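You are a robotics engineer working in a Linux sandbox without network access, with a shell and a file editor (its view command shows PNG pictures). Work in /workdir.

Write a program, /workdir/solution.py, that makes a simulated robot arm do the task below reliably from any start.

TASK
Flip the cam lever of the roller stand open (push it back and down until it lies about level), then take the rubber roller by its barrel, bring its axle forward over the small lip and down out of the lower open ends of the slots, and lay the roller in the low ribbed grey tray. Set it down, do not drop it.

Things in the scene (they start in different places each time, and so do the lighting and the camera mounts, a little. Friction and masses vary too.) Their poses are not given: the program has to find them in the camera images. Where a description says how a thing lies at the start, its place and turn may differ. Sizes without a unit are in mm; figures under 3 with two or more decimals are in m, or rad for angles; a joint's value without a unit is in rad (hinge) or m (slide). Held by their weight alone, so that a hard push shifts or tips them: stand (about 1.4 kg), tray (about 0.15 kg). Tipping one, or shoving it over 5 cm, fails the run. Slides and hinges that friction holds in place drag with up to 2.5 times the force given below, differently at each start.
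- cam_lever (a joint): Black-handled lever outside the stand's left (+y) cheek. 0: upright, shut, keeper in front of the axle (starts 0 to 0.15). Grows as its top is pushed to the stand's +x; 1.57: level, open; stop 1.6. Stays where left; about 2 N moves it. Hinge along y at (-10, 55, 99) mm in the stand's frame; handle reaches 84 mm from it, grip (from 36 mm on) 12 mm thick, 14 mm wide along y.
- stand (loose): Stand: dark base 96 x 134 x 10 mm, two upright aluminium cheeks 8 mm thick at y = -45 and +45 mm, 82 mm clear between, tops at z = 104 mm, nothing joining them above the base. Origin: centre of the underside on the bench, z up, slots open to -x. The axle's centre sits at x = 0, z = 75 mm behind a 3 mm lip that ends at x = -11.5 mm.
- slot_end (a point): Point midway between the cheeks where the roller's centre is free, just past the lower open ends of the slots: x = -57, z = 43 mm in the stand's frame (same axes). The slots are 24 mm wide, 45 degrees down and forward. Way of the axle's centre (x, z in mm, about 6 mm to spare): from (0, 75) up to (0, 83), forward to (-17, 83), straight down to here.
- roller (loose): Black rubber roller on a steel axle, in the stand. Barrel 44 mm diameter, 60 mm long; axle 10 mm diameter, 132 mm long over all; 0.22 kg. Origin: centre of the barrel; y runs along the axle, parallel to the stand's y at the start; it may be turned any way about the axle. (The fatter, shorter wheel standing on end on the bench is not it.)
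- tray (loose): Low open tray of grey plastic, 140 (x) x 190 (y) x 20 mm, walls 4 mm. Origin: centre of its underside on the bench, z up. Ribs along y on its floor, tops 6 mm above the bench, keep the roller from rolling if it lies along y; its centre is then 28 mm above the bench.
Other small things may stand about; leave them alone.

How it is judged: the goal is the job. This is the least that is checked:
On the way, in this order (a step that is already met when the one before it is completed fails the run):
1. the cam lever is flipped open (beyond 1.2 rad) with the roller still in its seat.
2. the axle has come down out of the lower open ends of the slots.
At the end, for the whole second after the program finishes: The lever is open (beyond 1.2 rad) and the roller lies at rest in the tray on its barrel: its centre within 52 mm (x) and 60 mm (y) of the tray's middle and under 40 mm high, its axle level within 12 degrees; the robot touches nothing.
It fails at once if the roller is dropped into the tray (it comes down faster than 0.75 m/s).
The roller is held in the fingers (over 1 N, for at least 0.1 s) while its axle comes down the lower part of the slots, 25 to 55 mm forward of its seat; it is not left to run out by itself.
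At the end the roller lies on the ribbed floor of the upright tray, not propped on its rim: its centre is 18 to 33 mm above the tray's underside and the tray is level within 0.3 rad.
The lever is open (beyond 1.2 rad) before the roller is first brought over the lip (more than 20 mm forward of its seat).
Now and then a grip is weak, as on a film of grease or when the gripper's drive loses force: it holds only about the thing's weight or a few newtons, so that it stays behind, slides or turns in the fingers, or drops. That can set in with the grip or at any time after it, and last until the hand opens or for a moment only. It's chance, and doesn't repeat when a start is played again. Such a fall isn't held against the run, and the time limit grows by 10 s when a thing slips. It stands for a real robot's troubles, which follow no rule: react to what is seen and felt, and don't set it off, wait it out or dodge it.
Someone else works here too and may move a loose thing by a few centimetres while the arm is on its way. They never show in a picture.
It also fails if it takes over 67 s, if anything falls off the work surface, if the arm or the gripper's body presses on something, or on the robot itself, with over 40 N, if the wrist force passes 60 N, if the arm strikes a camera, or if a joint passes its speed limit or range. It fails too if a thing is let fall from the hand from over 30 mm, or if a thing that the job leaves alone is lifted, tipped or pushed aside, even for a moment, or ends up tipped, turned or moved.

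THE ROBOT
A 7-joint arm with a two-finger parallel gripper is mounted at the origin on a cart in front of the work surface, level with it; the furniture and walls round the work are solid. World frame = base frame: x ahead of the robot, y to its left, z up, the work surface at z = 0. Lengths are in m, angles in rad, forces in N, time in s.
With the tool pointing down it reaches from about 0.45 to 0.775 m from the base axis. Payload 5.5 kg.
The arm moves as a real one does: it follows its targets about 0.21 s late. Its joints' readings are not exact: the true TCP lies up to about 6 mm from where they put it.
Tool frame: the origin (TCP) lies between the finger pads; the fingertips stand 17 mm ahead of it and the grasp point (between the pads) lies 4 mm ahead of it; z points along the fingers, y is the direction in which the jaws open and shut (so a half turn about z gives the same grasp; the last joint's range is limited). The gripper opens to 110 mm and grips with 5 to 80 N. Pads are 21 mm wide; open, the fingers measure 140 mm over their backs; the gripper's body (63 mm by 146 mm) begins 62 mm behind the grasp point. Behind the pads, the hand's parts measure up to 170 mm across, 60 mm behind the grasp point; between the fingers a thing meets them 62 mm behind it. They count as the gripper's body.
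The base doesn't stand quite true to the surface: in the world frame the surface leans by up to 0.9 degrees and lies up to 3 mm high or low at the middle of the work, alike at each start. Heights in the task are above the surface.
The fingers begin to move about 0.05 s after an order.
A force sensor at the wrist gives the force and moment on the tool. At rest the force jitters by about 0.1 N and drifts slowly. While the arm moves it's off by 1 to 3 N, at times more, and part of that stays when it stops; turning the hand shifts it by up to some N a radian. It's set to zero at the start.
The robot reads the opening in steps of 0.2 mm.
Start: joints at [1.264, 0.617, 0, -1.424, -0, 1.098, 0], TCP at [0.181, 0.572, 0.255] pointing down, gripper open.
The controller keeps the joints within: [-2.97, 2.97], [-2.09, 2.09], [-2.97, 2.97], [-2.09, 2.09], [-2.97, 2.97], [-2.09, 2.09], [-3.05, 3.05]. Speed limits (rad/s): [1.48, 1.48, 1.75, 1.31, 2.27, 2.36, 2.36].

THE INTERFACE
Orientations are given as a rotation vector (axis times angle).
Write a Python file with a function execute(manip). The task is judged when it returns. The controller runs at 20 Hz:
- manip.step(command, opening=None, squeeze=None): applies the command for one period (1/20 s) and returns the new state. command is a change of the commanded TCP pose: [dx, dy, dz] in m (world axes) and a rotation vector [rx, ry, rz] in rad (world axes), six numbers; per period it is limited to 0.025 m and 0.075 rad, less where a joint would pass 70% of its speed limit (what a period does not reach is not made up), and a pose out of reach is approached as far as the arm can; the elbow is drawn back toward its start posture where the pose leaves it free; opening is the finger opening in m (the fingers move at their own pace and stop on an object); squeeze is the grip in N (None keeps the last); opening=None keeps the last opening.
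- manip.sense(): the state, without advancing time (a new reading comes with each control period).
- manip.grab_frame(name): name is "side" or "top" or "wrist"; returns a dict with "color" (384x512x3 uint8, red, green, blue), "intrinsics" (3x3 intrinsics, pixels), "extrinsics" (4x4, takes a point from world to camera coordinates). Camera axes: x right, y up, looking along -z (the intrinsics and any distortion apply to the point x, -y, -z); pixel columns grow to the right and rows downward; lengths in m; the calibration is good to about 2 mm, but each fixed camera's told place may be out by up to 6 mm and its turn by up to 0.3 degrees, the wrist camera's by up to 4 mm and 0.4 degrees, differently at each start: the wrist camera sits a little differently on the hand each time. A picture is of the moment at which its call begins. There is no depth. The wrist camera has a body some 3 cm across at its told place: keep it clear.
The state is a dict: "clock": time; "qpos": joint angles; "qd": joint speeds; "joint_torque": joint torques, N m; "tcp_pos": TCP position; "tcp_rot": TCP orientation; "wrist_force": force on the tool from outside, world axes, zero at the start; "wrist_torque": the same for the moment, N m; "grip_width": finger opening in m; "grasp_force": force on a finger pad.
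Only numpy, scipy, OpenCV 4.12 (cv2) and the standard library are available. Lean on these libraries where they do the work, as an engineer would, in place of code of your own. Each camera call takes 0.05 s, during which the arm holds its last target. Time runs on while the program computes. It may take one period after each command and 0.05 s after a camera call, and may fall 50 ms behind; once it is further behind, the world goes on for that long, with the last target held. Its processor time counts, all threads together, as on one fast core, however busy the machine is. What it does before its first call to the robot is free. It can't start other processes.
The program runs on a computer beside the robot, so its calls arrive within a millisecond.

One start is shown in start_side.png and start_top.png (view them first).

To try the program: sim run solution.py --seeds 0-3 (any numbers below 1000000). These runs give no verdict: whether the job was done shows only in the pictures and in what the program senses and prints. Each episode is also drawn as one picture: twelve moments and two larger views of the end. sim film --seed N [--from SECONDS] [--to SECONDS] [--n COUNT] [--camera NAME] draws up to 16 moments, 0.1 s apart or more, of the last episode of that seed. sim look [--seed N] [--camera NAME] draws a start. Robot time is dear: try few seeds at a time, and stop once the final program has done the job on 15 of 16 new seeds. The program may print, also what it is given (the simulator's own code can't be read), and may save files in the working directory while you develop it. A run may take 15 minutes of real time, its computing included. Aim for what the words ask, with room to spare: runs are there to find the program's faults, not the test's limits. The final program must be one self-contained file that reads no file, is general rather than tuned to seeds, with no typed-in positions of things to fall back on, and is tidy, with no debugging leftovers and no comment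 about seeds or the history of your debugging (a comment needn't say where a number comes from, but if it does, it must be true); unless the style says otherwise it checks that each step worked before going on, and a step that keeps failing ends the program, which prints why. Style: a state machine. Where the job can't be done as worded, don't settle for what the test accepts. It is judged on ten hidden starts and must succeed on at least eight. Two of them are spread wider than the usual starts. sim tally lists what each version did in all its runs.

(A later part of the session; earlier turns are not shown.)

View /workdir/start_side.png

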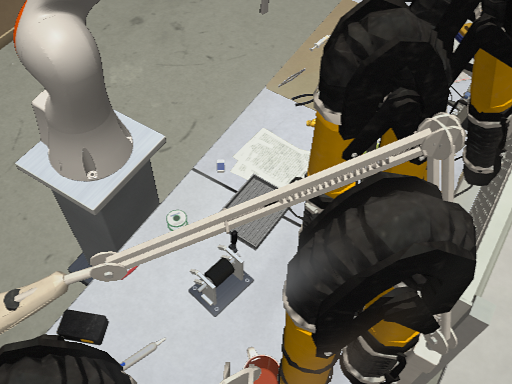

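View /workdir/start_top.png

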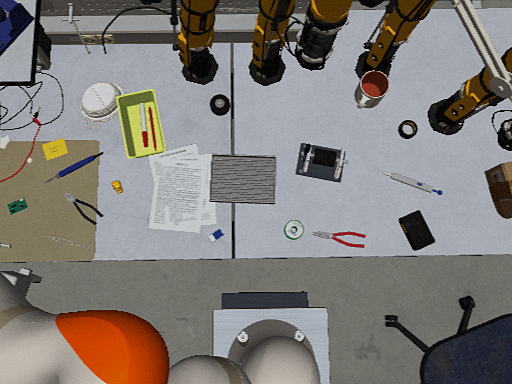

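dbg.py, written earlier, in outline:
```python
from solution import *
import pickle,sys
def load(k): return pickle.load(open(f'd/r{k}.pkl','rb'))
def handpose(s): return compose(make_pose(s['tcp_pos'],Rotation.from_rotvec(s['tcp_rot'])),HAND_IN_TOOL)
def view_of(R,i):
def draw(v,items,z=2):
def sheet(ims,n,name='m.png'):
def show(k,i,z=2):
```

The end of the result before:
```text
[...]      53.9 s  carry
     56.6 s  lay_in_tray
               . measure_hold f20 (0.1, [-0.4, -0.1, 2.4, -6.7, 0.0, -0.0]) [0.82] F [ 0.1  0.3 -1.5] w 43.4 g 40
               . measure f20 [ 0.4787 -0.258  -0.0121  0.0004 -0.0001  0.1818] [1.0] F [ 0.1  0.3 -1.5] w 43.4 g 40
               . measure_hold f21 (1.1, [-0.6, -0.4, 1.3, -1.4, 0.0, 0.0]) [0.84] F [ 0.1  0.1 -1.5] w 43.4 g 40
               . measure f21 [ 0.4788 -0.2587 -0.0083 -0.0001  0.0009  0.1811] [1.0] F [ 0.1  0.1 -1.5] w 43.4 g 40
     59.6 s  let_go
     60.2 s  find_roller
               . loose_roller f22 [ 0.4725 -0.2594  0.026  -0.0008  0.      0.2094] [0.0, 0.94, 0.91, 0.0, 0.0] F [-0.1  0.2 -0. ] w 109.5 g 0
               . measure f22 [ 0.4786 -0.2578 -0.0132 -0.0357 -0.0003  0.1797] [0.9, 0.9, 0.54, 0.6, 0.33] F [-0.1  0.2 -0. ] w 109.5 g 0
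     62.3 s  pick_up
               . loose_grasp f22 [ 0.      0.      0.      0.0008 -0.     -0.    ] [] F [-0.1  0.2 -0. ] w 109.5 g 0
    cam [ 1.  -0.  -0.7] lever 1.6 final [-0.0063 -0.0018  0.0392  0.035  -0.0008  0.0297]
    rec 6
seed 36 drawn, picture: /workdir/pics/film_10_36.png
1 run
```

```bash
cd /workdir; python3 dbg.py 4:9 4:11 5:10 5:12 6:3 6:10; python3 -c "
from dbg import *
def st(k,a,b,n):
    for s,c,o in load(k)['steps'][::n]:
        if a<=s['clock']<=b: print('%.2f'%s['clock'],(handpose(s)[:3]*1e3).round(1),handpose(s)[4].round(2),s['wrist_force'].round(1),s['wrist_torque'].round(2),'%.1f %.1f'%(s['grip_width']*1e3,s['grasp_force']))
st(6,4.5,8.2,2);print();st(6,15.5,19.2,2);print();st(4,4.5,8,3);print();st(5,5.5,9,3);print();st(5,13.8,15,1);print();st(5,51.5,53.6,2)"
```

View /workdir/m.png

```text
4.58 [366.2 188.5 188. ] 0.08 [ 0.   0.2 -0.6] [-0.   -0.13 -0.  ] 110.1 0.0
4.67 [366.2 188.5 187.5] 0.08 [ 0.4  0.1 -0.3] [-0.01 -0.13  0.  ] 110.1 0.0
4.83 [366.2 188.6 187.2] 0.08 [-0.1  0.1 -0.2] [-0.01 -0.13  0.  ] 110.1 0.0
4.92 [366.2 188.5 187. ] 0.08 [-0.1  0.1  0.3] [-0.01 -0.13 -0.  ] 110.1 0.0
5.03 [366.1 187.9 186.2] 0.09 [-0.2  0.1  0. ] [ 0.01 -0.14  0.  ] 110.1 0.0
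5.12 [366.7 186.7 184.9] 0.09 [-0.7 -0.1 -0.3] [-0.01 -0.11  0.  ] 110.1 0.0
5.22 [369.2 185.9 184.1] 0.08 [ 0.2 -0.1  0. ] [-0.02 -0.1  -0.  ] 110.1 0.0
5.33 [373.2 185.3 183.6] 0.06 [-0.   0.4  0.4] [-0.01 -0.09 -0.01] 110.1 0.0
5.42 [377.8 184.9 182.9] 0.04 [ 0.1 -0.5  0. ] [-0.   -0.06  0.  ] 110.1 0.0
5.53 [382.4 184.5 181.8] 0.03 [ 0.4 -0.2 -0.6] [-0.01 -0.03  0.  ] 110.1 0.0
5.62 [387.2 184.2 180.6] 0.01 [0.5 0.5 0.4] [ 0.   -0.01 -0.01] 110.1 0.0
5.72 [391.8 183.8 179.5] 0.01 [-2.8  1.   3.6] [0.11 0.37 0.02] 109.9 1.7
5.83 [396.7 183.5 178.3] 0.0 [-3.1  1.3  2.7] [0.08 0.33 0.01] 109.9 1.7
5.92 [401.4 183.2 176.9] 0.0 [-3.2 -0.2  3.6] [-0.01  0.3  -0.02] 109.9 1.8
6.03 [406.1 182.8 175.2] 0.0 [-2.7 -0.4  4.2] [-0.11  0.24 -0.05] 109.9 1.8
6.12 [410.6 182.5 173.1] 0.0 [-2.  -0.6  4.7] [-0.14  0.17 -0.07] 109.9 1.9
6.22 [415.1 182.2 170.9] -0.0 [-1.8 -0.5  4.3] [-0.16  0.09 -0.06] 109.9 1.9
6.33 [419.2 182.  168.2] -0.0 [-1.6  0.2  4.6] [-0.19  0.02 -0.06] 109.9 1.9
6.42 [423.3 181.7 165.3] -0.0 [-2.1 -0.6  5.4] [-0.18 -0.05 -0.07] 109.9 1.9
6.53 [427.1 181.4 162.1] -0.0 [-0.8 -0.4  5.2] [-0.2  -0.12 -0.06] 109.9 1.9
6.62 [430.6 181.2 158.6] -0.0 [-0.3 -0.7  5.1] [-0.22 -0.22 -0.06] 110.1 2.0
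6.72 [434.  180.9 155. ] -0.0 [-0.6 -0.7  5.9] [-0.24 -0.29 -0.07] 110.1 2.0
6.83 [437.1 180.7 151.1] -0.0 [-0.3 -0.7  5.1] [-0.32 -0.45 -0.09] 110.1 2.0
6.92 [440.1 180.5 147.1] -0.0 [ 0.4 -2.6  5.4] [-0.46 -0.53 -0.15] 110.1 2.0
7.03 [442.9 180.3 143. ] -0.0 [-0.  -2.2  4.8] [-0.62 -0.48 -0.18] 110.1 2.0
7.12 [445.3 180.  138.6] -0.0 [-0.3 -4.   4.6] [-0.73 -0.34 -0.22] 110.1 2.0
7.22 [447.5 179.8 134.1] -0.0 [-0.7 -3.2  3.5] [-0.69 -0.07 -0.22] 110.1 1.9
7.33 [449.2 179.7 129.5] 0.0 [-2.3 -3.3  2.6] [-0.7   0.25 -0.23] 109.9 1.8
7.42 [450.5 179.6 125.3] 0.0 [-2.7 -2.1  2.9] [-0.43  0.42 -0.15] 109.9 1.7
7.53 [451.3 179.6 122.1] 0.0 [-2.7 -1.8  2.3] [-0.27  0.47 -0.1 ] 109.9 1.6
7.62 [451.9 179.6 120.2] 0.0 [-3.  -0.6  2.8] [-0.17  0.37 -0.07] 109.9 1.5
7.72 [452.1 179.6 119.5] 0.0 [-3.3 -0.6  3.2] [-0.15  0.45 -0.06] 109.9 1.7
7.83 [452.2 179.6 119.1] 0.0 [-3.  -0.6  3.6] [-0.19  0.42 -0.06] 109.9 1.8
7.92 [452.2 179.6 119.2] 0.0 [ 0.2  0.  -0.9] [-0.   -0.02  0.01] 109.9 0.0
8.03 [452.3 179.6 121.8] 0.0 [-0.4 -0.1 -2.3] [ 0. -0.  0.] 110.1 0.0
8.12 [452.3 179.6 130.3] 0.0 [ 1.2  0.2 -1.4] [-0.  0. -0.] 110.1 0.0

15.57 [442.2 125.4  71.9] 0.0 [-0.5  0.1 -2. ] [ 0.  0. -0.] 43.4 40.0
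15.68 [439.9 125.7  69.4] 0.0 [-0.6  0.1 -1.2] [-0.01 -0.01 -0.01] 43.4 40.0
15.78 [437.5 126.   66.9] 0.0 [-0.3  0.  -1.3] [0.01 0.   0.  ] 43.4 40.0
15.88 [435.2 126.3  64.4] 0.0 [-0.4  0.4 -1.5] [-0.01  0.    0.01] 43.4 40.0
15.97 [432.7 126.6  61.9] 0.0 [ 0.2 -0.  -1.6] [-0.02  0.    0.  ] 43.4 40.0
16.07 [430.4 126.9  59.4] -0.0 [ 0.7  0.2 -2. ] [-0.01  0.01  0.01] 43.4 40.0
16.18 [428.  127.2  56.9] 0.0 [-0.1 -0.3 -1.2] [-0.01 -0.    0.  ] 43.4 40.0
16.27 [425.6 127.5  54.4] 0.0 [ 0.   0.2 -2.1] [-0.   -0.   -0.01] 43.4 40.0
16.38 [423.2 127.8  51.9] 0.0 [-0.2 -0.9 -1.1] [ 0.   -0.01  0.01] 43.4 40.0
16.48 [420.9 128.1  49.4] 0.0 [-0.6 -0.4 -2. ] [ 0. -0. -0.] 43.4 40.0
16.57 [418.5 128.4  46.8] 0.0 [ 0.4  0.2 -1.7] [0.01 0.   0.  ] 43.4 40.0
16.68 [416.1 128.7  44.3] 0.0 [ 0.3  0.7 -1. ] [ 0.  0. -0.] 43.4 40.0
16.77 [413.7 129.   41.8] 0.0 [-0.6  0.8 -1.6] [-0.02 -0.01 -0.  ] 43.4 40.0
16.88 [411.3 129.3  39.4] 0.0 [ 0.5 -0.2 -1.5] [-0.   -0.01  0.01] 43.4 40.0
16.98 [408.7 129.6  37. ] 0.01 [-0.3 -0.8 -1.2] [ 0.   -0.01 -0.01] 43.4 40.0
17.07 [406.2 129.9  34.8] 0.02 [-0.4 -0.1 -1.2] [-0.01 -0.04  0.  ] 43.4 40.0
17.18 [403.5 130.2  32.6] 0.02 [-0.1  0.1 -1.8] [-0.02 -0.05 -0.  ] 43.4 40.0
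17.27 [400.5 130.6  31. ] 0.04 [-0.1  0.2 -1.7] [-0.01 -0.07  0.  ] 43.4 40.0
17.38 [397.4 131.   30.2] 0.05 [-0.1  0.4 -2. ] [-0.02 -0.09  0.  ] 43.4 40.0
17.48 [394.  131.4  29.7] 0.06 [ 0.1  0.2 -1. ] [-0.01 -0.11  0.  ] 43.4 40.0
17.57 [390.6 131.8  29.4] 0.07 [-0.6 -0.1 -2. ] [-0.02 -0.12  0.  ] 43.4 40.0
17.68 [387.3 132.3  29.1] 0.08 [-0.   0.2 -1.5] [-0.03 -0.15  0.  ] 43.4 40.0
17.77 [384.2 132.6  28.9] 0.1 [ 0.5 -0.1 -2. ] [-0.03 -0.16 -0.  ] 43.4 40.0
17.88 [381.9 132.9  28.7] 0.1 [ 1.3 -0.1 -0.7] [-0.05 -0.33 -0.  ] 43.4 40.0
17.98 [380.8 133.1  28.7] 0.11 [ 2.5 -0.5  0.8] [-0.1  -0.65 -0.01] 43.4 40.0
18.07 [380.4 133.2  28.7] 0.11 [ 3.3 -0.7  1.5] [-0.15 -0.81 -0.01] 43.4 40.0
18.18 [380.2 133.2  28.7] 0.11 [ 3.6 -0.7  1.9] [-0.15 -0.86 -0.01] 43.4 40.0
18.27 [380.1 133.2  28.7] 0.11 [ 3.7 -0.8  2.1] [-0.15 -0.88 -0.02] 43.4 40.0
18.38 [380.1 133.2  28.7] 0.11 [ 3.9 -0.7  2.1] [-0.16 -0.9  -0.01] 43.4 40.0
18.48 [380.1 133.3  28.7] 0.11 [ 3.9 -0.7  2.2] [-0.18 -0.91 -0.01] 43.4 40.0
18.57 [380.1 133.2  28.7] 0.11 [ 3.9 -0.9  2.3] [-0.18 -0.92 -0.01] 43.4 40.0
18.73 [380.1 133.3  28.7] 0.11 [ 4.  -0.9  2.3] [-0.18 -0.93 -0.02] 43.4 40.0
18.82 [379.9 133.3  29. ] 0.11 [ 1.6 -0.3 -0.4] [-0.02 -0.46 -0.01] 43.4 40.0
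18.93 [379.8 133.2  30.5] 0.11 [-0.2 -0.1 -1.8] [-0.04 -0.19 -0.  ] 43.4 40.0
19.02 [380.2 133.1  34.2] 0.11 [ 0.  -0.4 -2.1] [-0.03 -0.2   0.  ] 43.4 40.0
19.12 [380.9 133.1  39.9] 0.11 [-0.4 -0.2 -2.9] [-0.03 -0.2  -0.01] 43.4 40.0

4.55 [432.5 242.2 182.1] 0.0 [ 0.4  0.1 -0.1] [ 0.01 -0.02 -0.  ] 110.1 0.0
4.70 [432.5 242.2 180.9] -0.0 [ 0.1  0.3 -0.2] [ 0.01  0.   -0.01] 110.1 0.0
4.90 [432.5 242.2 180.6] -0.0 [ 0.1  0.3 -0.1] [ 0.02 -0.02 -0.  ] 110.1 0.0
5.05 [432.4 241.5 179.7] -0.0 [0.  0.4 0.3] [ 0.02 -0.01 -0.01] 110.1 0.0
5.20 [433.8 239.5 178.3] 0.0 [ 0.   0.4 -0.3] [ 0.01  0.02 -0.01] 110.1 0.0
5.35 [438.9 237.5 179. ] 0.0 [-0.5  0.5 -0.1] [ 0.02  0.   -0.01] 110.1 0.0
5.50 [445.5 235.5 179.8] -0.0 [ 0.7  0.5 -0.3] [ 0.01 -0.02 -0.01] 110.1 0.0
5.65 [452.4 233.5 179.8] 0.0 [-1.5  1.   2.3] [ 0.05  0.26 -0.03] 109.9 1.1
5.80 [459.4 231.5 179. ] 0.0 [-1.7  0.7  2.6] [ 0.04  0.21 -0.01] 109.9 1.1
5.95 [466.3 229.5 177.3] 0.0 [-1.3  1.   2.4] [ 0.02  0.13 -0.  ] 109.9 1.1
6.10 [473.1 227.6 174.9] -0.0 [-1.   0.6  2.5] [ 0.01  0.06 -0.  ] 109.9 1.1
6.25 [479.5 225.8 171.8] -0.0 [-1.1  0.4  3.2] [ 0.01 -0.02 -0.02] 109.9 1.1
6.40 [485.6 224.1 168. ] -0.0 [-0.8  0.6  3.3] [-0.02 -0.07 -0.  ] 110.1 1.1
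6.55 [491.3 222.4 163.5] -0.0 [-0.1  0.3  2.4] [-0.02 -0.15 -0.  ] 110.1 1.1
6.70 [496.5 220.9 158.5] -0.0 [0.6 0.5 3.5] [-0.05 -0.21 -0.01] 110.1 1.1
6.85 [501.1 219.5 152.9] -0.0 [ 0.7 -0.2  2.5] [-0.06 -0.32  0.01] 110.1 1.1
7.00 [505.4 218.3 147. ] -0.0 [1.  0.6 3. ] [ 0.02 -0.2   0.01] 110.1 1.1
7.15 [509.1 217.2 140.7] -0.0 [-1.2  1.1  1.4] [0.22 0.27 0.04] 109.9 0.9
7.30 [512.3 216.1 134.1] 0.0 [-1.4 -0.2  1.4] [ 0.06  0.33 -0.02] 109.9 0.9
7.45 [514.9 215.4 127.5] 0.0 [-1.   1.4  0.8] [0.1  0.25 0.  ] 109.9 0.9
7.60 [516.4 214.9 122.3] 0.0 [-1.1  1.2  1.6] [ 0.08  0.18 -0.  ] 109.9 0.9
7.75 [517.  214.7 120. ] 0.0 [-0.9  0.6  1.5] [ 0.05  0.17 -0.  ] 109.9 0.8
7.90 [517.1 214.7 119.4] 0.0 [-1.7  0.5  1.8] [ 0.05  0.21 -0.02] 109.9 0.9

5.58 [552.9 -34.  183.8] 0.0 [ 0.1 -0.1 -0.1] [-0.01 -0.   -0.  ] 110.1 0.0
5.78 [553.  -34.  183.3] 0.0 [ 0.  -0.1  0.1] [-0.    0.01  0.  ] 110.1 0.0
5.93 [553.8 -34.9 181.7] -0.0 [-0.4  0.2  0.4] [0.   0.01 0.  ] 110.1 0.0
6.08 [556.8 -35.6 179.8] 0.0 [-0.1 -0.1 -0.6] [-0.02  0.02  0.01] 110.1 0.0
6.23 [562.9 -35.  180. ] 0.0 [-0.   0.2  0.2] [-0.02  0.01 -0.  ] 110.1 0.0
6.38 [569.8 -33.7 180.2] -0.0 [-0.5 -0.1 -0.9] [-0.01  0.   -0.01] 110.1 0.0
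6.53 [576.9 -32.3 179.6] 0.0 [-2.1  0.6  2.5] [-0.05  0.3   0.02] 109.9 1.6
6.68 [584.  -31.  178.3] -0.0 [-2.7  0.3  3.9] [0.01 0.15 0.01] 109.9 1.6
6.83 [591.  -29.7 176.2] -0.0 [-1.9  0.1  4.7] [0.01 0.03 0.02] 109.9 1.6
6.98 [597.8 -28.3 173.3] -0.0 [-2.   0.1  5.3] [ 0.04 -0.06  0.01] 109.9 1.6
7.13 [604.1 -27.1 169.8] -0.0 [-0.5  0.   4.4] [ 0.08 -0.2   0.01] 110.1 1.6
7.28 [610.1 -25.9 165.5] -0.0 [-0.1 -0.3  4.3] [ 0.08 -0.31  0.02] 110.1 1.6
7.43 [615.5 -24.8 160.6] -0.0 [ 0.3 -0.   5.1] [ 0.1  -0.46  0.01] 110.1 1.7
7.58 [620.3 -24.  155.1] -0.01 [0.6 0.2 4.9] [ 0.11 -0.58  0.01] 110.1 1.7
7.73 [624.3 -23.2 148.9] -0.02 [ 1.4 -0.   5.1] [ 0.04 -0.63 -0.03] 110.1 1.7
7.88 [627.9 -22.5 142.5] -0.03 [ 0.1 -0.3  2.6] [-0.05 -0.37 -0.03] 110.1 1.6
8.03 [631.  -21.9 135.8] -0.04 [-0.9 -1.3  2.1] [-0.18  0.13 -0.05] 110.1 1.4
8.18 [633.5 -21.4 128.8] -0.05 [-3.2 -1.8  1.5] [-0.28  0.58 -0.05] 109.9 1.3
8.33 [635.7 -21.  122. ] -0.06 [-2.9 -1.   1.8] [-0.16  0.48 -0.02] 109.9 1.3
8.48 [637.  -20.7 116.7] -0.07 [-3.6 -1.2  3. ] [-0.2   0.58 -0.03] 109.9 1.6
8.63 [637.5 -20.7 114.5] -0.07 [-3.8 -1.   2.7] [-0.29  0.59 -0.04] 109.9 1.6
8.78 [637.7 -20.6 113.8] -0.07 [-2.9 -0.9  3. ] [-0.22  0.43 -0.04] 109.9 1.5
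8.93 [637.5 -20.5 116.7] -0.07 [ 0.2  0.5 -1.8] [-0.03  0.1   0.  ] 110.1 0.0

13.83 [663.1 -72.2  74. ] -0.16 [-0.1 -0.1 -0.1] [-0.05  0.22  0.01] 67.5 0.0
13.88 [663.  -72.3  73.9] -0.16 [-0.1 -0.1 -0.1] [-0.06  0.22  0.  ] 64.0 0.0
13.93 [663.1 -72.3  73.9] -0.16 [-0.1 -0.2 -0.3] [-0.06  0.23  0.01] 60.4 0.0
13.98 [663.1 -72.3  73.9] -0.16 [-0.1 -0.1 -0.2] [-0.05  0.23 -0.  ] 56.5 0.0
14.03 [663.1 -72.2  73.9] -0.16 [-0.1 -0.1 -0.2] [-0.05  0.23 -0.01] 52.7 0.0
14.08 [663.1 -72.2  73.9] -0.16 [-0.2 -0.  -0.1] [-0.05  0.23  0.  ] 48.8 0.0
14.13 [663.1 -72.2  73.9] -0.16 [-0.1 -0.1 -0.2] [-0.05  0.22 -0.  ] 45.0 0.0
14.18 [663.1 -72.2  73.8] -0.16 [-0.1 -0.2 -0.2] [-0.06  0.24  0.01] 43.4 40.0
14.23 [663.1 -72.2  73.9] -0.16 [-0.2 -0.2 -0.1] [-0.07  0.23  0.02] 43.4 40.0
14.28 [663.1 -72.3  73.9] -0.16 [-0.2 -0.1 -0.1] [-0.06  0.24  0.01] 43.4 40.0
14.33 [663.1 -72.3  73.9] -0.16 [-0.1 -0.1 -0.1] [-0.06  0.24  0.  ] 43.4 40.0
14.38 [663.1 -72.2  73.9] -0.16 [-0.1 -0.1 -0.2] [-0.05  0.23 -0.  ] 43.8 11.8
14.43 [663.1 -72.2  73.8] -0.16 [-0.1 -0.1 -0.2] [-0.05  0.22  0.  ] 43.8 9.8
14.48 [663.1 -72.2  73.9] -0.16 [-0.1 -0.1 -0. ] [-0.05  0.22 -0.  ] 43.8 9.6
14.53 [663.1 -72.2  73.9] -0.16 [-0.1 -0.1 -0.1] [-0.06  0.23 -0.  ] 43.8 9.6
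14.58 [663.1 -72.2  73.9] -0.16 [-0.1 -0.2 -0.1] [-0.06  0.23 -0.  ] 43.8 9.6
14.63 [663.1 -72.2  73.9] -0.16 [-0.1 -0.1 -0.1] [-0.05  0.22 -0.01] 43.8 9.6
14.68 [663.1 -72.2  73.8] -0.16 [-0.2 -0.1 -0.1] [-0.05  0.22  0.  ] 43.8 9.6
14.73 [663.1 -72.2  73.9] -0.16 [-0.1 -0.1 -0. ] [-0.06  0.22  0.  ] 43.8 9.6
14.78 [663.1 -72.2  73.9] -0.16 [-0.1 -0.1 -0.1] [-0.05  0.23 -0.  ] 43.8 9.6
14.83 [663.1 -72.2  73.9] -0.16 [-0.2 -0.2 -0.1] [-0.06  0.22 -0.01] 43.8 9.6
14.88 [663.1 -72.2  73.9] -0.16 [-0.  -0.2 -0.1] [-0.05  0.22 -0.01] 43.8 9.6
14.93 [663.1 -72.2  73.8] -0.16 [-0.1 -0.2 -0.1] [-0.06  0.22 -0.01] 43.8 9.6
14.98 [663.1 -72.2  73.9] -0.16 [-0.1 -0.1 -0.2] [-0.06  0.22  0.  ] 45.0 0.0

51.53 [594.8 132.9  28. ] -0.0 [-0.2 -0.1 -0.1] [-0.01  0.    0.  ] 49.7 0.0
51.63 [594.7 132.9  27.9] 0.0 [-0.2 -0.1 -0.3] [-0.02 -0.    0.01] 45.0 0.0
51.73 [594.8 132.9  28. ] -0.0 [-0.5 -0.1  0.7] [ 0.01  0.05 -0.03] 43.4 40.0
51.83 [594.8 132.9  28. ] -0.0 [-0.5  0.1  0.4] [ 0.02  0.04 -0.05] 43.6 17.7
51.93 [594.8 132.9  28. ] -0.0 [-0.3 -0.   0.3] [ 0.01 -0.   -0.04] 43.8 10.3
52.03 [594.8 132.9  28. ] 0.0 [-0.4 -0.1  0.5] [ 0.02  0.01 -0.05] 43.8 10.2
52.13 [594.8 132.9  28. ] 0.0 [-0.1 -0.  -0.4] [ 0.02 -0.   -0.05] 43.8 10.2
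52.23 [594.7 132.9  28.3] 0.0 [-0.2 -0.  -1.3] [-0.    0.   -0.02] 43.8 10.2
52.33 [594.7 132.8  29.4] 0.0 [-0.2  0.  -1.3] [-0.   -0.01 -0.03] 43.8 10.2
52.43 [594.8 132.9  31.6] 0.0 [-0.5  0.  -1.7] [-0.01 -0.   -0.03] 43.8 10.2
52.53 [594.7 132.9  34.3] 0.0 [-0.1 -0.4 -1.6] [-0.01  0.02 -0.02] 43.8 10.2
52.63 [594.7 132.9  36.7] 0.0 [-0.2 -0.  -1.4] [-0.01  0.01 -0.04] 43.8 10.2
52.73 [594.8 132.9  38.5] 0.0 [-0.3  0.  -1. ] [-0.02  0.   -0.02] 43.8 10.2
52.83 [594.8 132.9  39.4] -0.0 [-0.1  0.2 -1.1] [-0.03 -0.   -0.04] 43.8 10.2
52.93 [594.8 132.9  39.7] 0.0 [-0.3  0.  -1.4] [-0.02 -0.02 -0.02] 43.8 10.2
53.08 [594.8 132.9  39.9] 0.0 [-0.2 -0.  -1.3] [-0.02 -0.01 -0.02] 43.8 10.2
53.18 [594.8 132.9  39.9] -0.0 [-0.4 -0.  -0.5] [-0.03  0.02 -0.02] 43.8 10.2
53.28 [594.8 132.9  39.5] -0.0 [-0.3 -0.1  0.4] [-0.02 -0.   -0.03] 43.8 10.2
53.38 [594.8 132.9  39.3] -0.0 [-0.2  0.  -1.1] [ 0.01 -0.02 -0.03] 43.8 10.2
53.48 [594.8 132.9  39.5] -0.0 [-0.4  0.  -1.6] [-0.    0.03 -0.03] 43.8 10.2
53.58 [594.8 132.9  39.7] -0.0 [-0.3  0.1 -1.5] [-0.02  0.02 -0.02] 43.8 10.2
```

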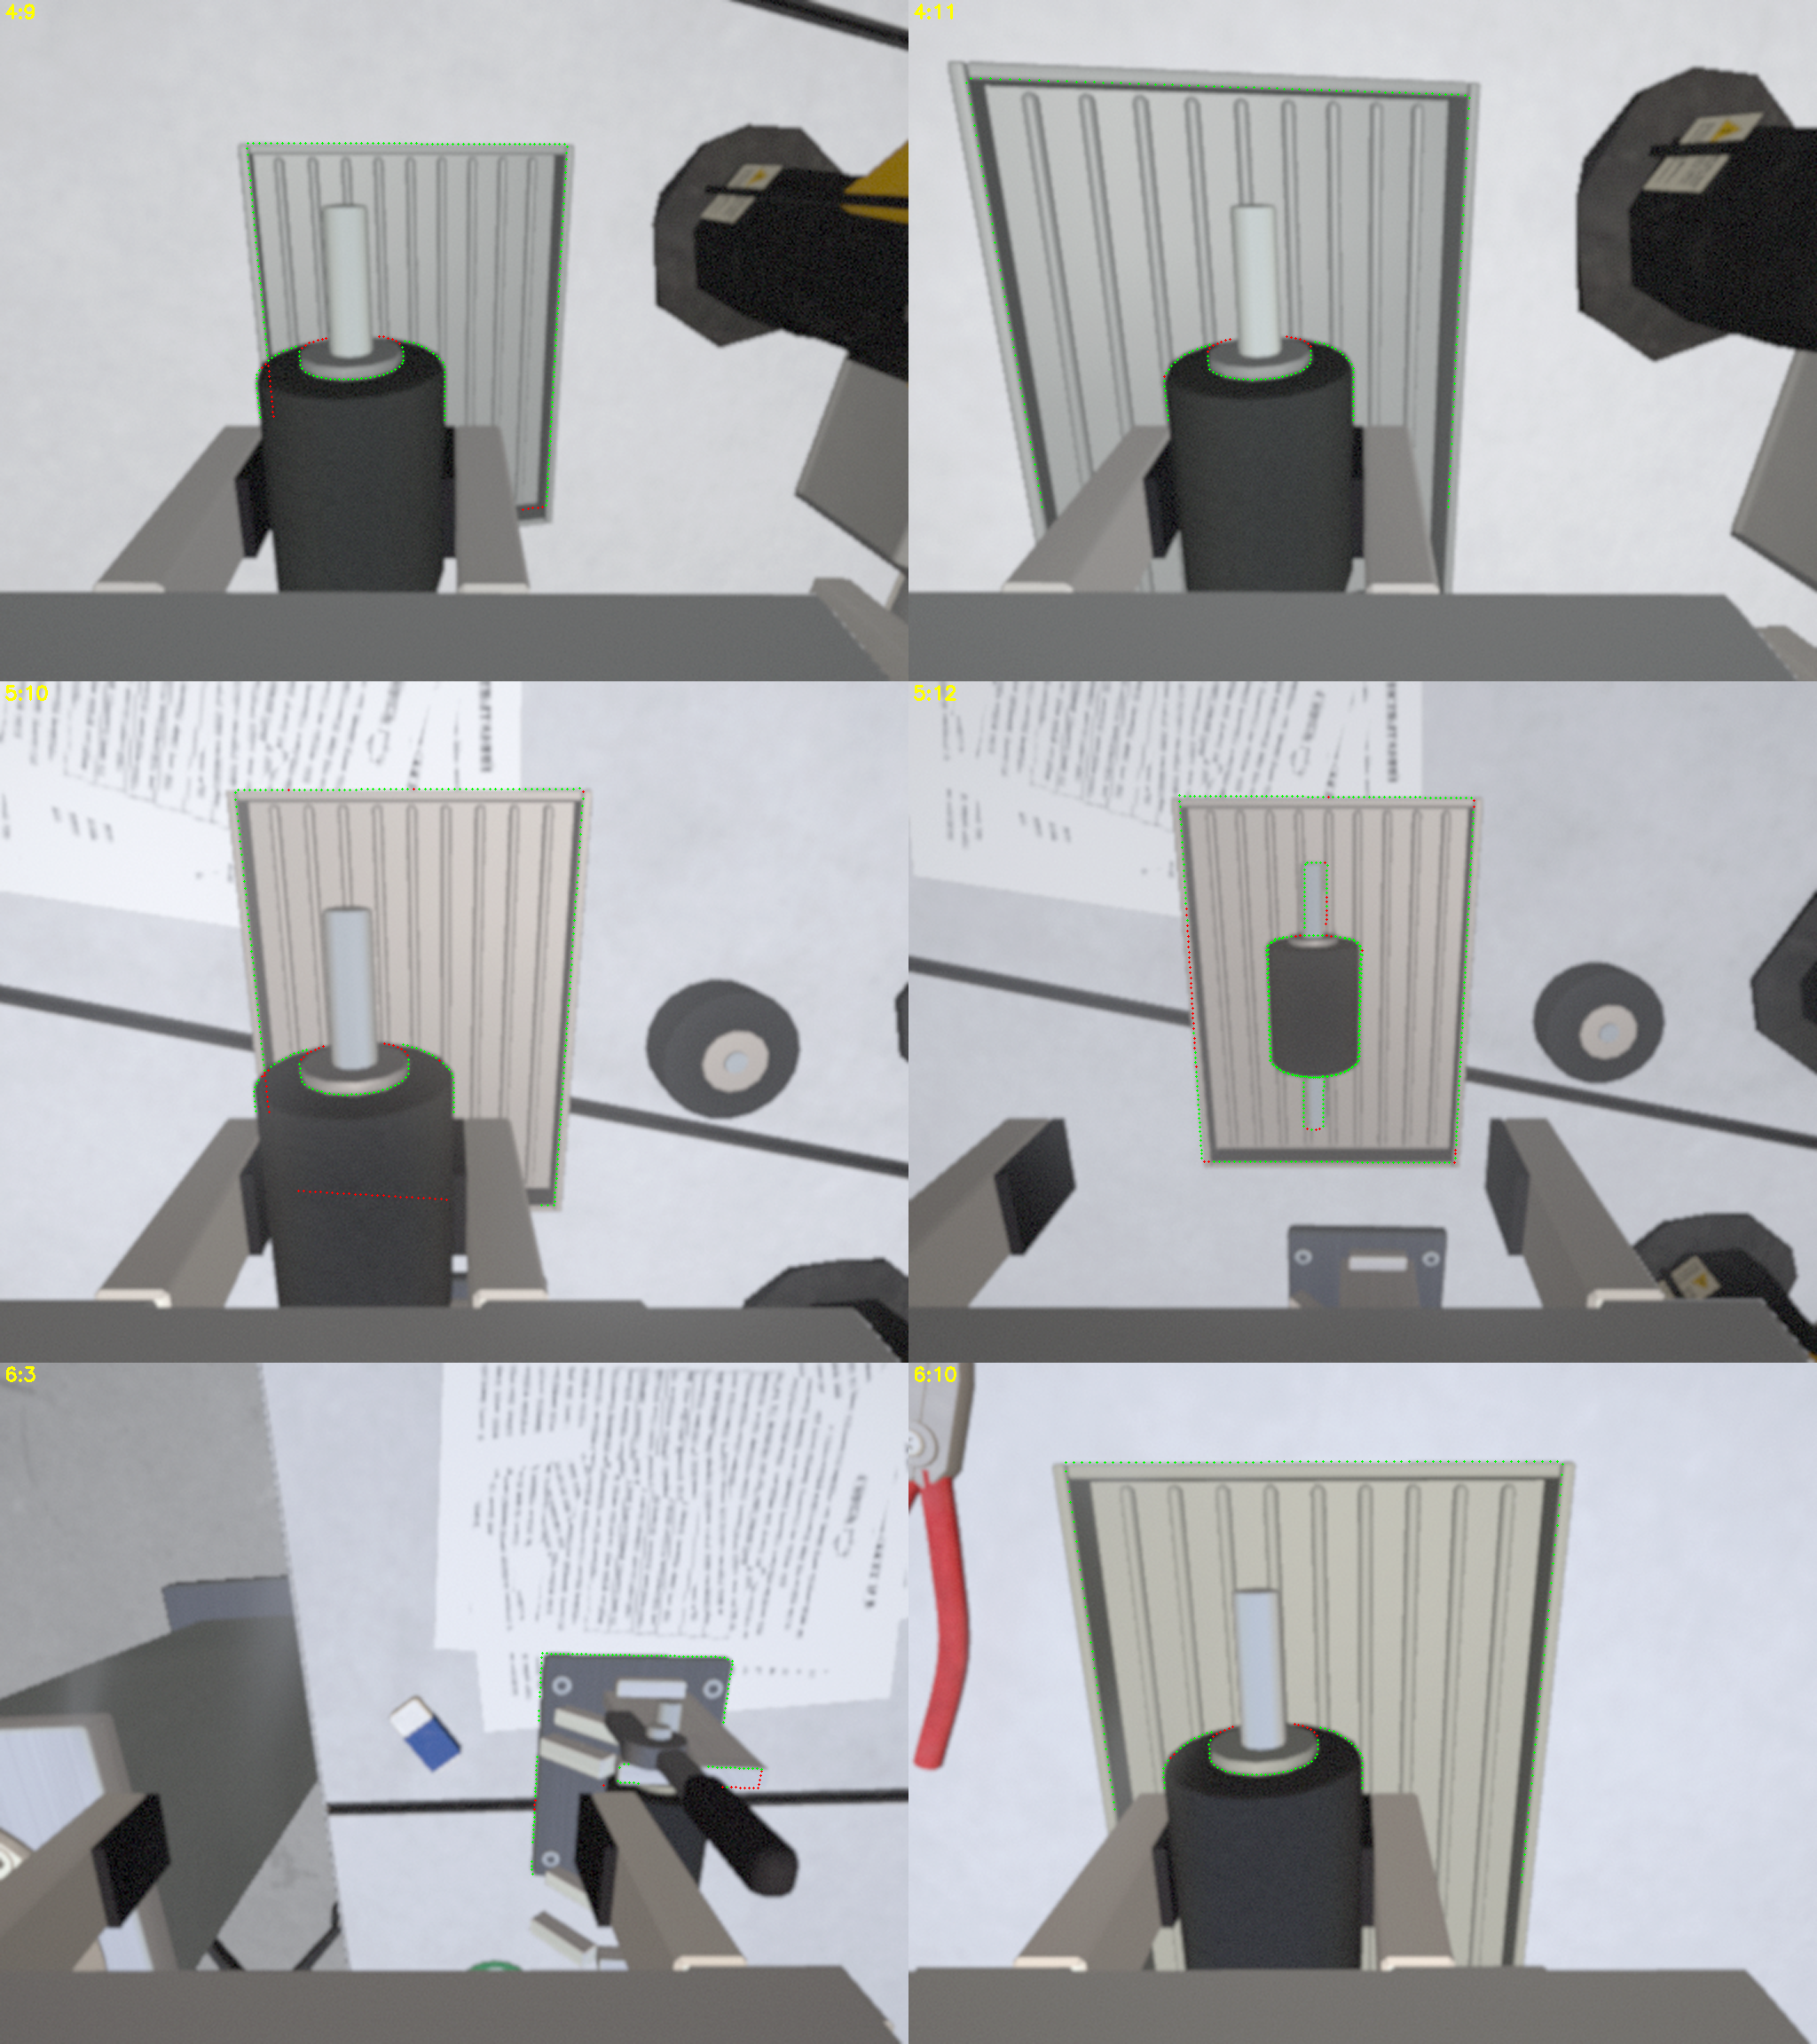

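```bash
cd /workdir; cat > t6.py <<'E'
from dbg import *
# residual of each part with the stand held level, pose taken from the base only
for k in (1,2,3,4,5,6):
  R=load(k)
  for i in (4,5):
    v=view_of(R,i);p=max([f[2] for f in R['fits'] if f[0]==i],key=lambda r:r[1])[0]
    M=stand_model(1.55);only=lambda idx:[Part(q.corners,q.shade if j in idx else None) for j,q in enumerate(M)]
    b=v.fit(only([9]),upright(p),[.01,.01,.005,0,0,.1],(4,2,2))
    r=v.fit(only([5]),b.pose,[.01,.01,.005,0,0,0],(4,2,2));c=v.fit(only([3,4]),b.pose,[.01,.01,.005,0,0,0],(4,2,2))
    print(k,i,'base',b.pose[[2,5]],round(b.support,2),'barrel',(relative(b.pose,r.pose)[:3]*1e3).round(1),round(r.support,2),'cheek',(relative(b.pose,c.pose)[:3]*1e3).round(1),round(c.support,2))
R=load(2);ims=[]
for i in (8,4):
    v=view_of(R,i);p=max([f[2] for f in R['fits'] if f[0]==5],key=lambda r:r[1])[0];p=upright(p)
    im=draw(v,[],4)
    for y in (41,49):
        for P,col in (([(-24, 104), (-60, 68), (-54, 62), (-22, 95)],(0,255,0)),([(-62,30),(-62,100)],(0,0,255)),([(-57,43),(-17,83)],(255,0,0))):
            cv2.polylines(im,[((v.project(to_world(p,prism(P,(y,))))+.5)*4).astype(int)],True,col)
    ims.append(im[400:1300,900:1900] if i==8 else cv2.resize(im[300:1000,600:1378],(1000,900)))
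sheet(ims,2)
E
python3 t6.py
```

View /workdir/m.png

```text
1 4 base [-0.0026 -0.2967] 0.96 barrel [-2.   0.6  1.8] 0.99 cheek [-1.7  1.1  2.9] 0.63
1 5 base [-0.0024 -0.2964] 0.95 barrel [-2.2 -0.4  1.5] 0.96 cheek [-2.   0.4 -0. ] 0.96
2 4 base [-0.0035 -0.3448] 0.97 barrel [-1.5  1.9  2.3] 0.96 cheek [-1.4  1.6  4.9] 0.67
2 5 base [-0.0024 -0.3446] 0.98 barrel [-1.5  1.3  1.6] 0.96 cheek [-1.   0.5 -0. ] 1.0
3 4 base [-0.0021  0.3088] 1.0 barrel [-1.5  1.8  2.3] 0.92 cheek [-1.5  0.5  1.8] 0.65
3 5 base [-0.0018  0.3087] 0.97 barrel [-1.7  1.1  1.5] 0.95 cheek [-1.5  0.6 -0. ] 0.96
4 4 base [-0.0031 -0.2837] 0.95 barrel [-2.1  1.9  2.9] 0.91 cheek [-2.2  1.3  3.6] 0.67
4 5 base [-0.0023 -0.2834] 0.97 barrel [-2.3  0.9  2. ] 0.92 cheek [-2.1  0.3 -0. ] 0.96
5 4 base [-0.0032  0.1874] 0.98 barrel [-1.7  0.   2.7] 0.97 cheek [0.  0.8 3.5] 0.56
5 5 base [-0.0027  0.1888] 0.99 barrel [-1.7 -0.3  3. ] 0.92 cheek [-0.  -0.3  0. ] 0.84
6 4 base [-0.0032 -0.1225] 0.92 barrel [-1.4 -1.   2.5] 1.0 cheek [-0.9  0.3  2.5] 0.69
6 5 base [-0.0023 -0.1233] 0.93 barrel [-1.7 -2.3  1.1] 0.94 cheek [-1.2 -0.3  0. ] 1.0
```

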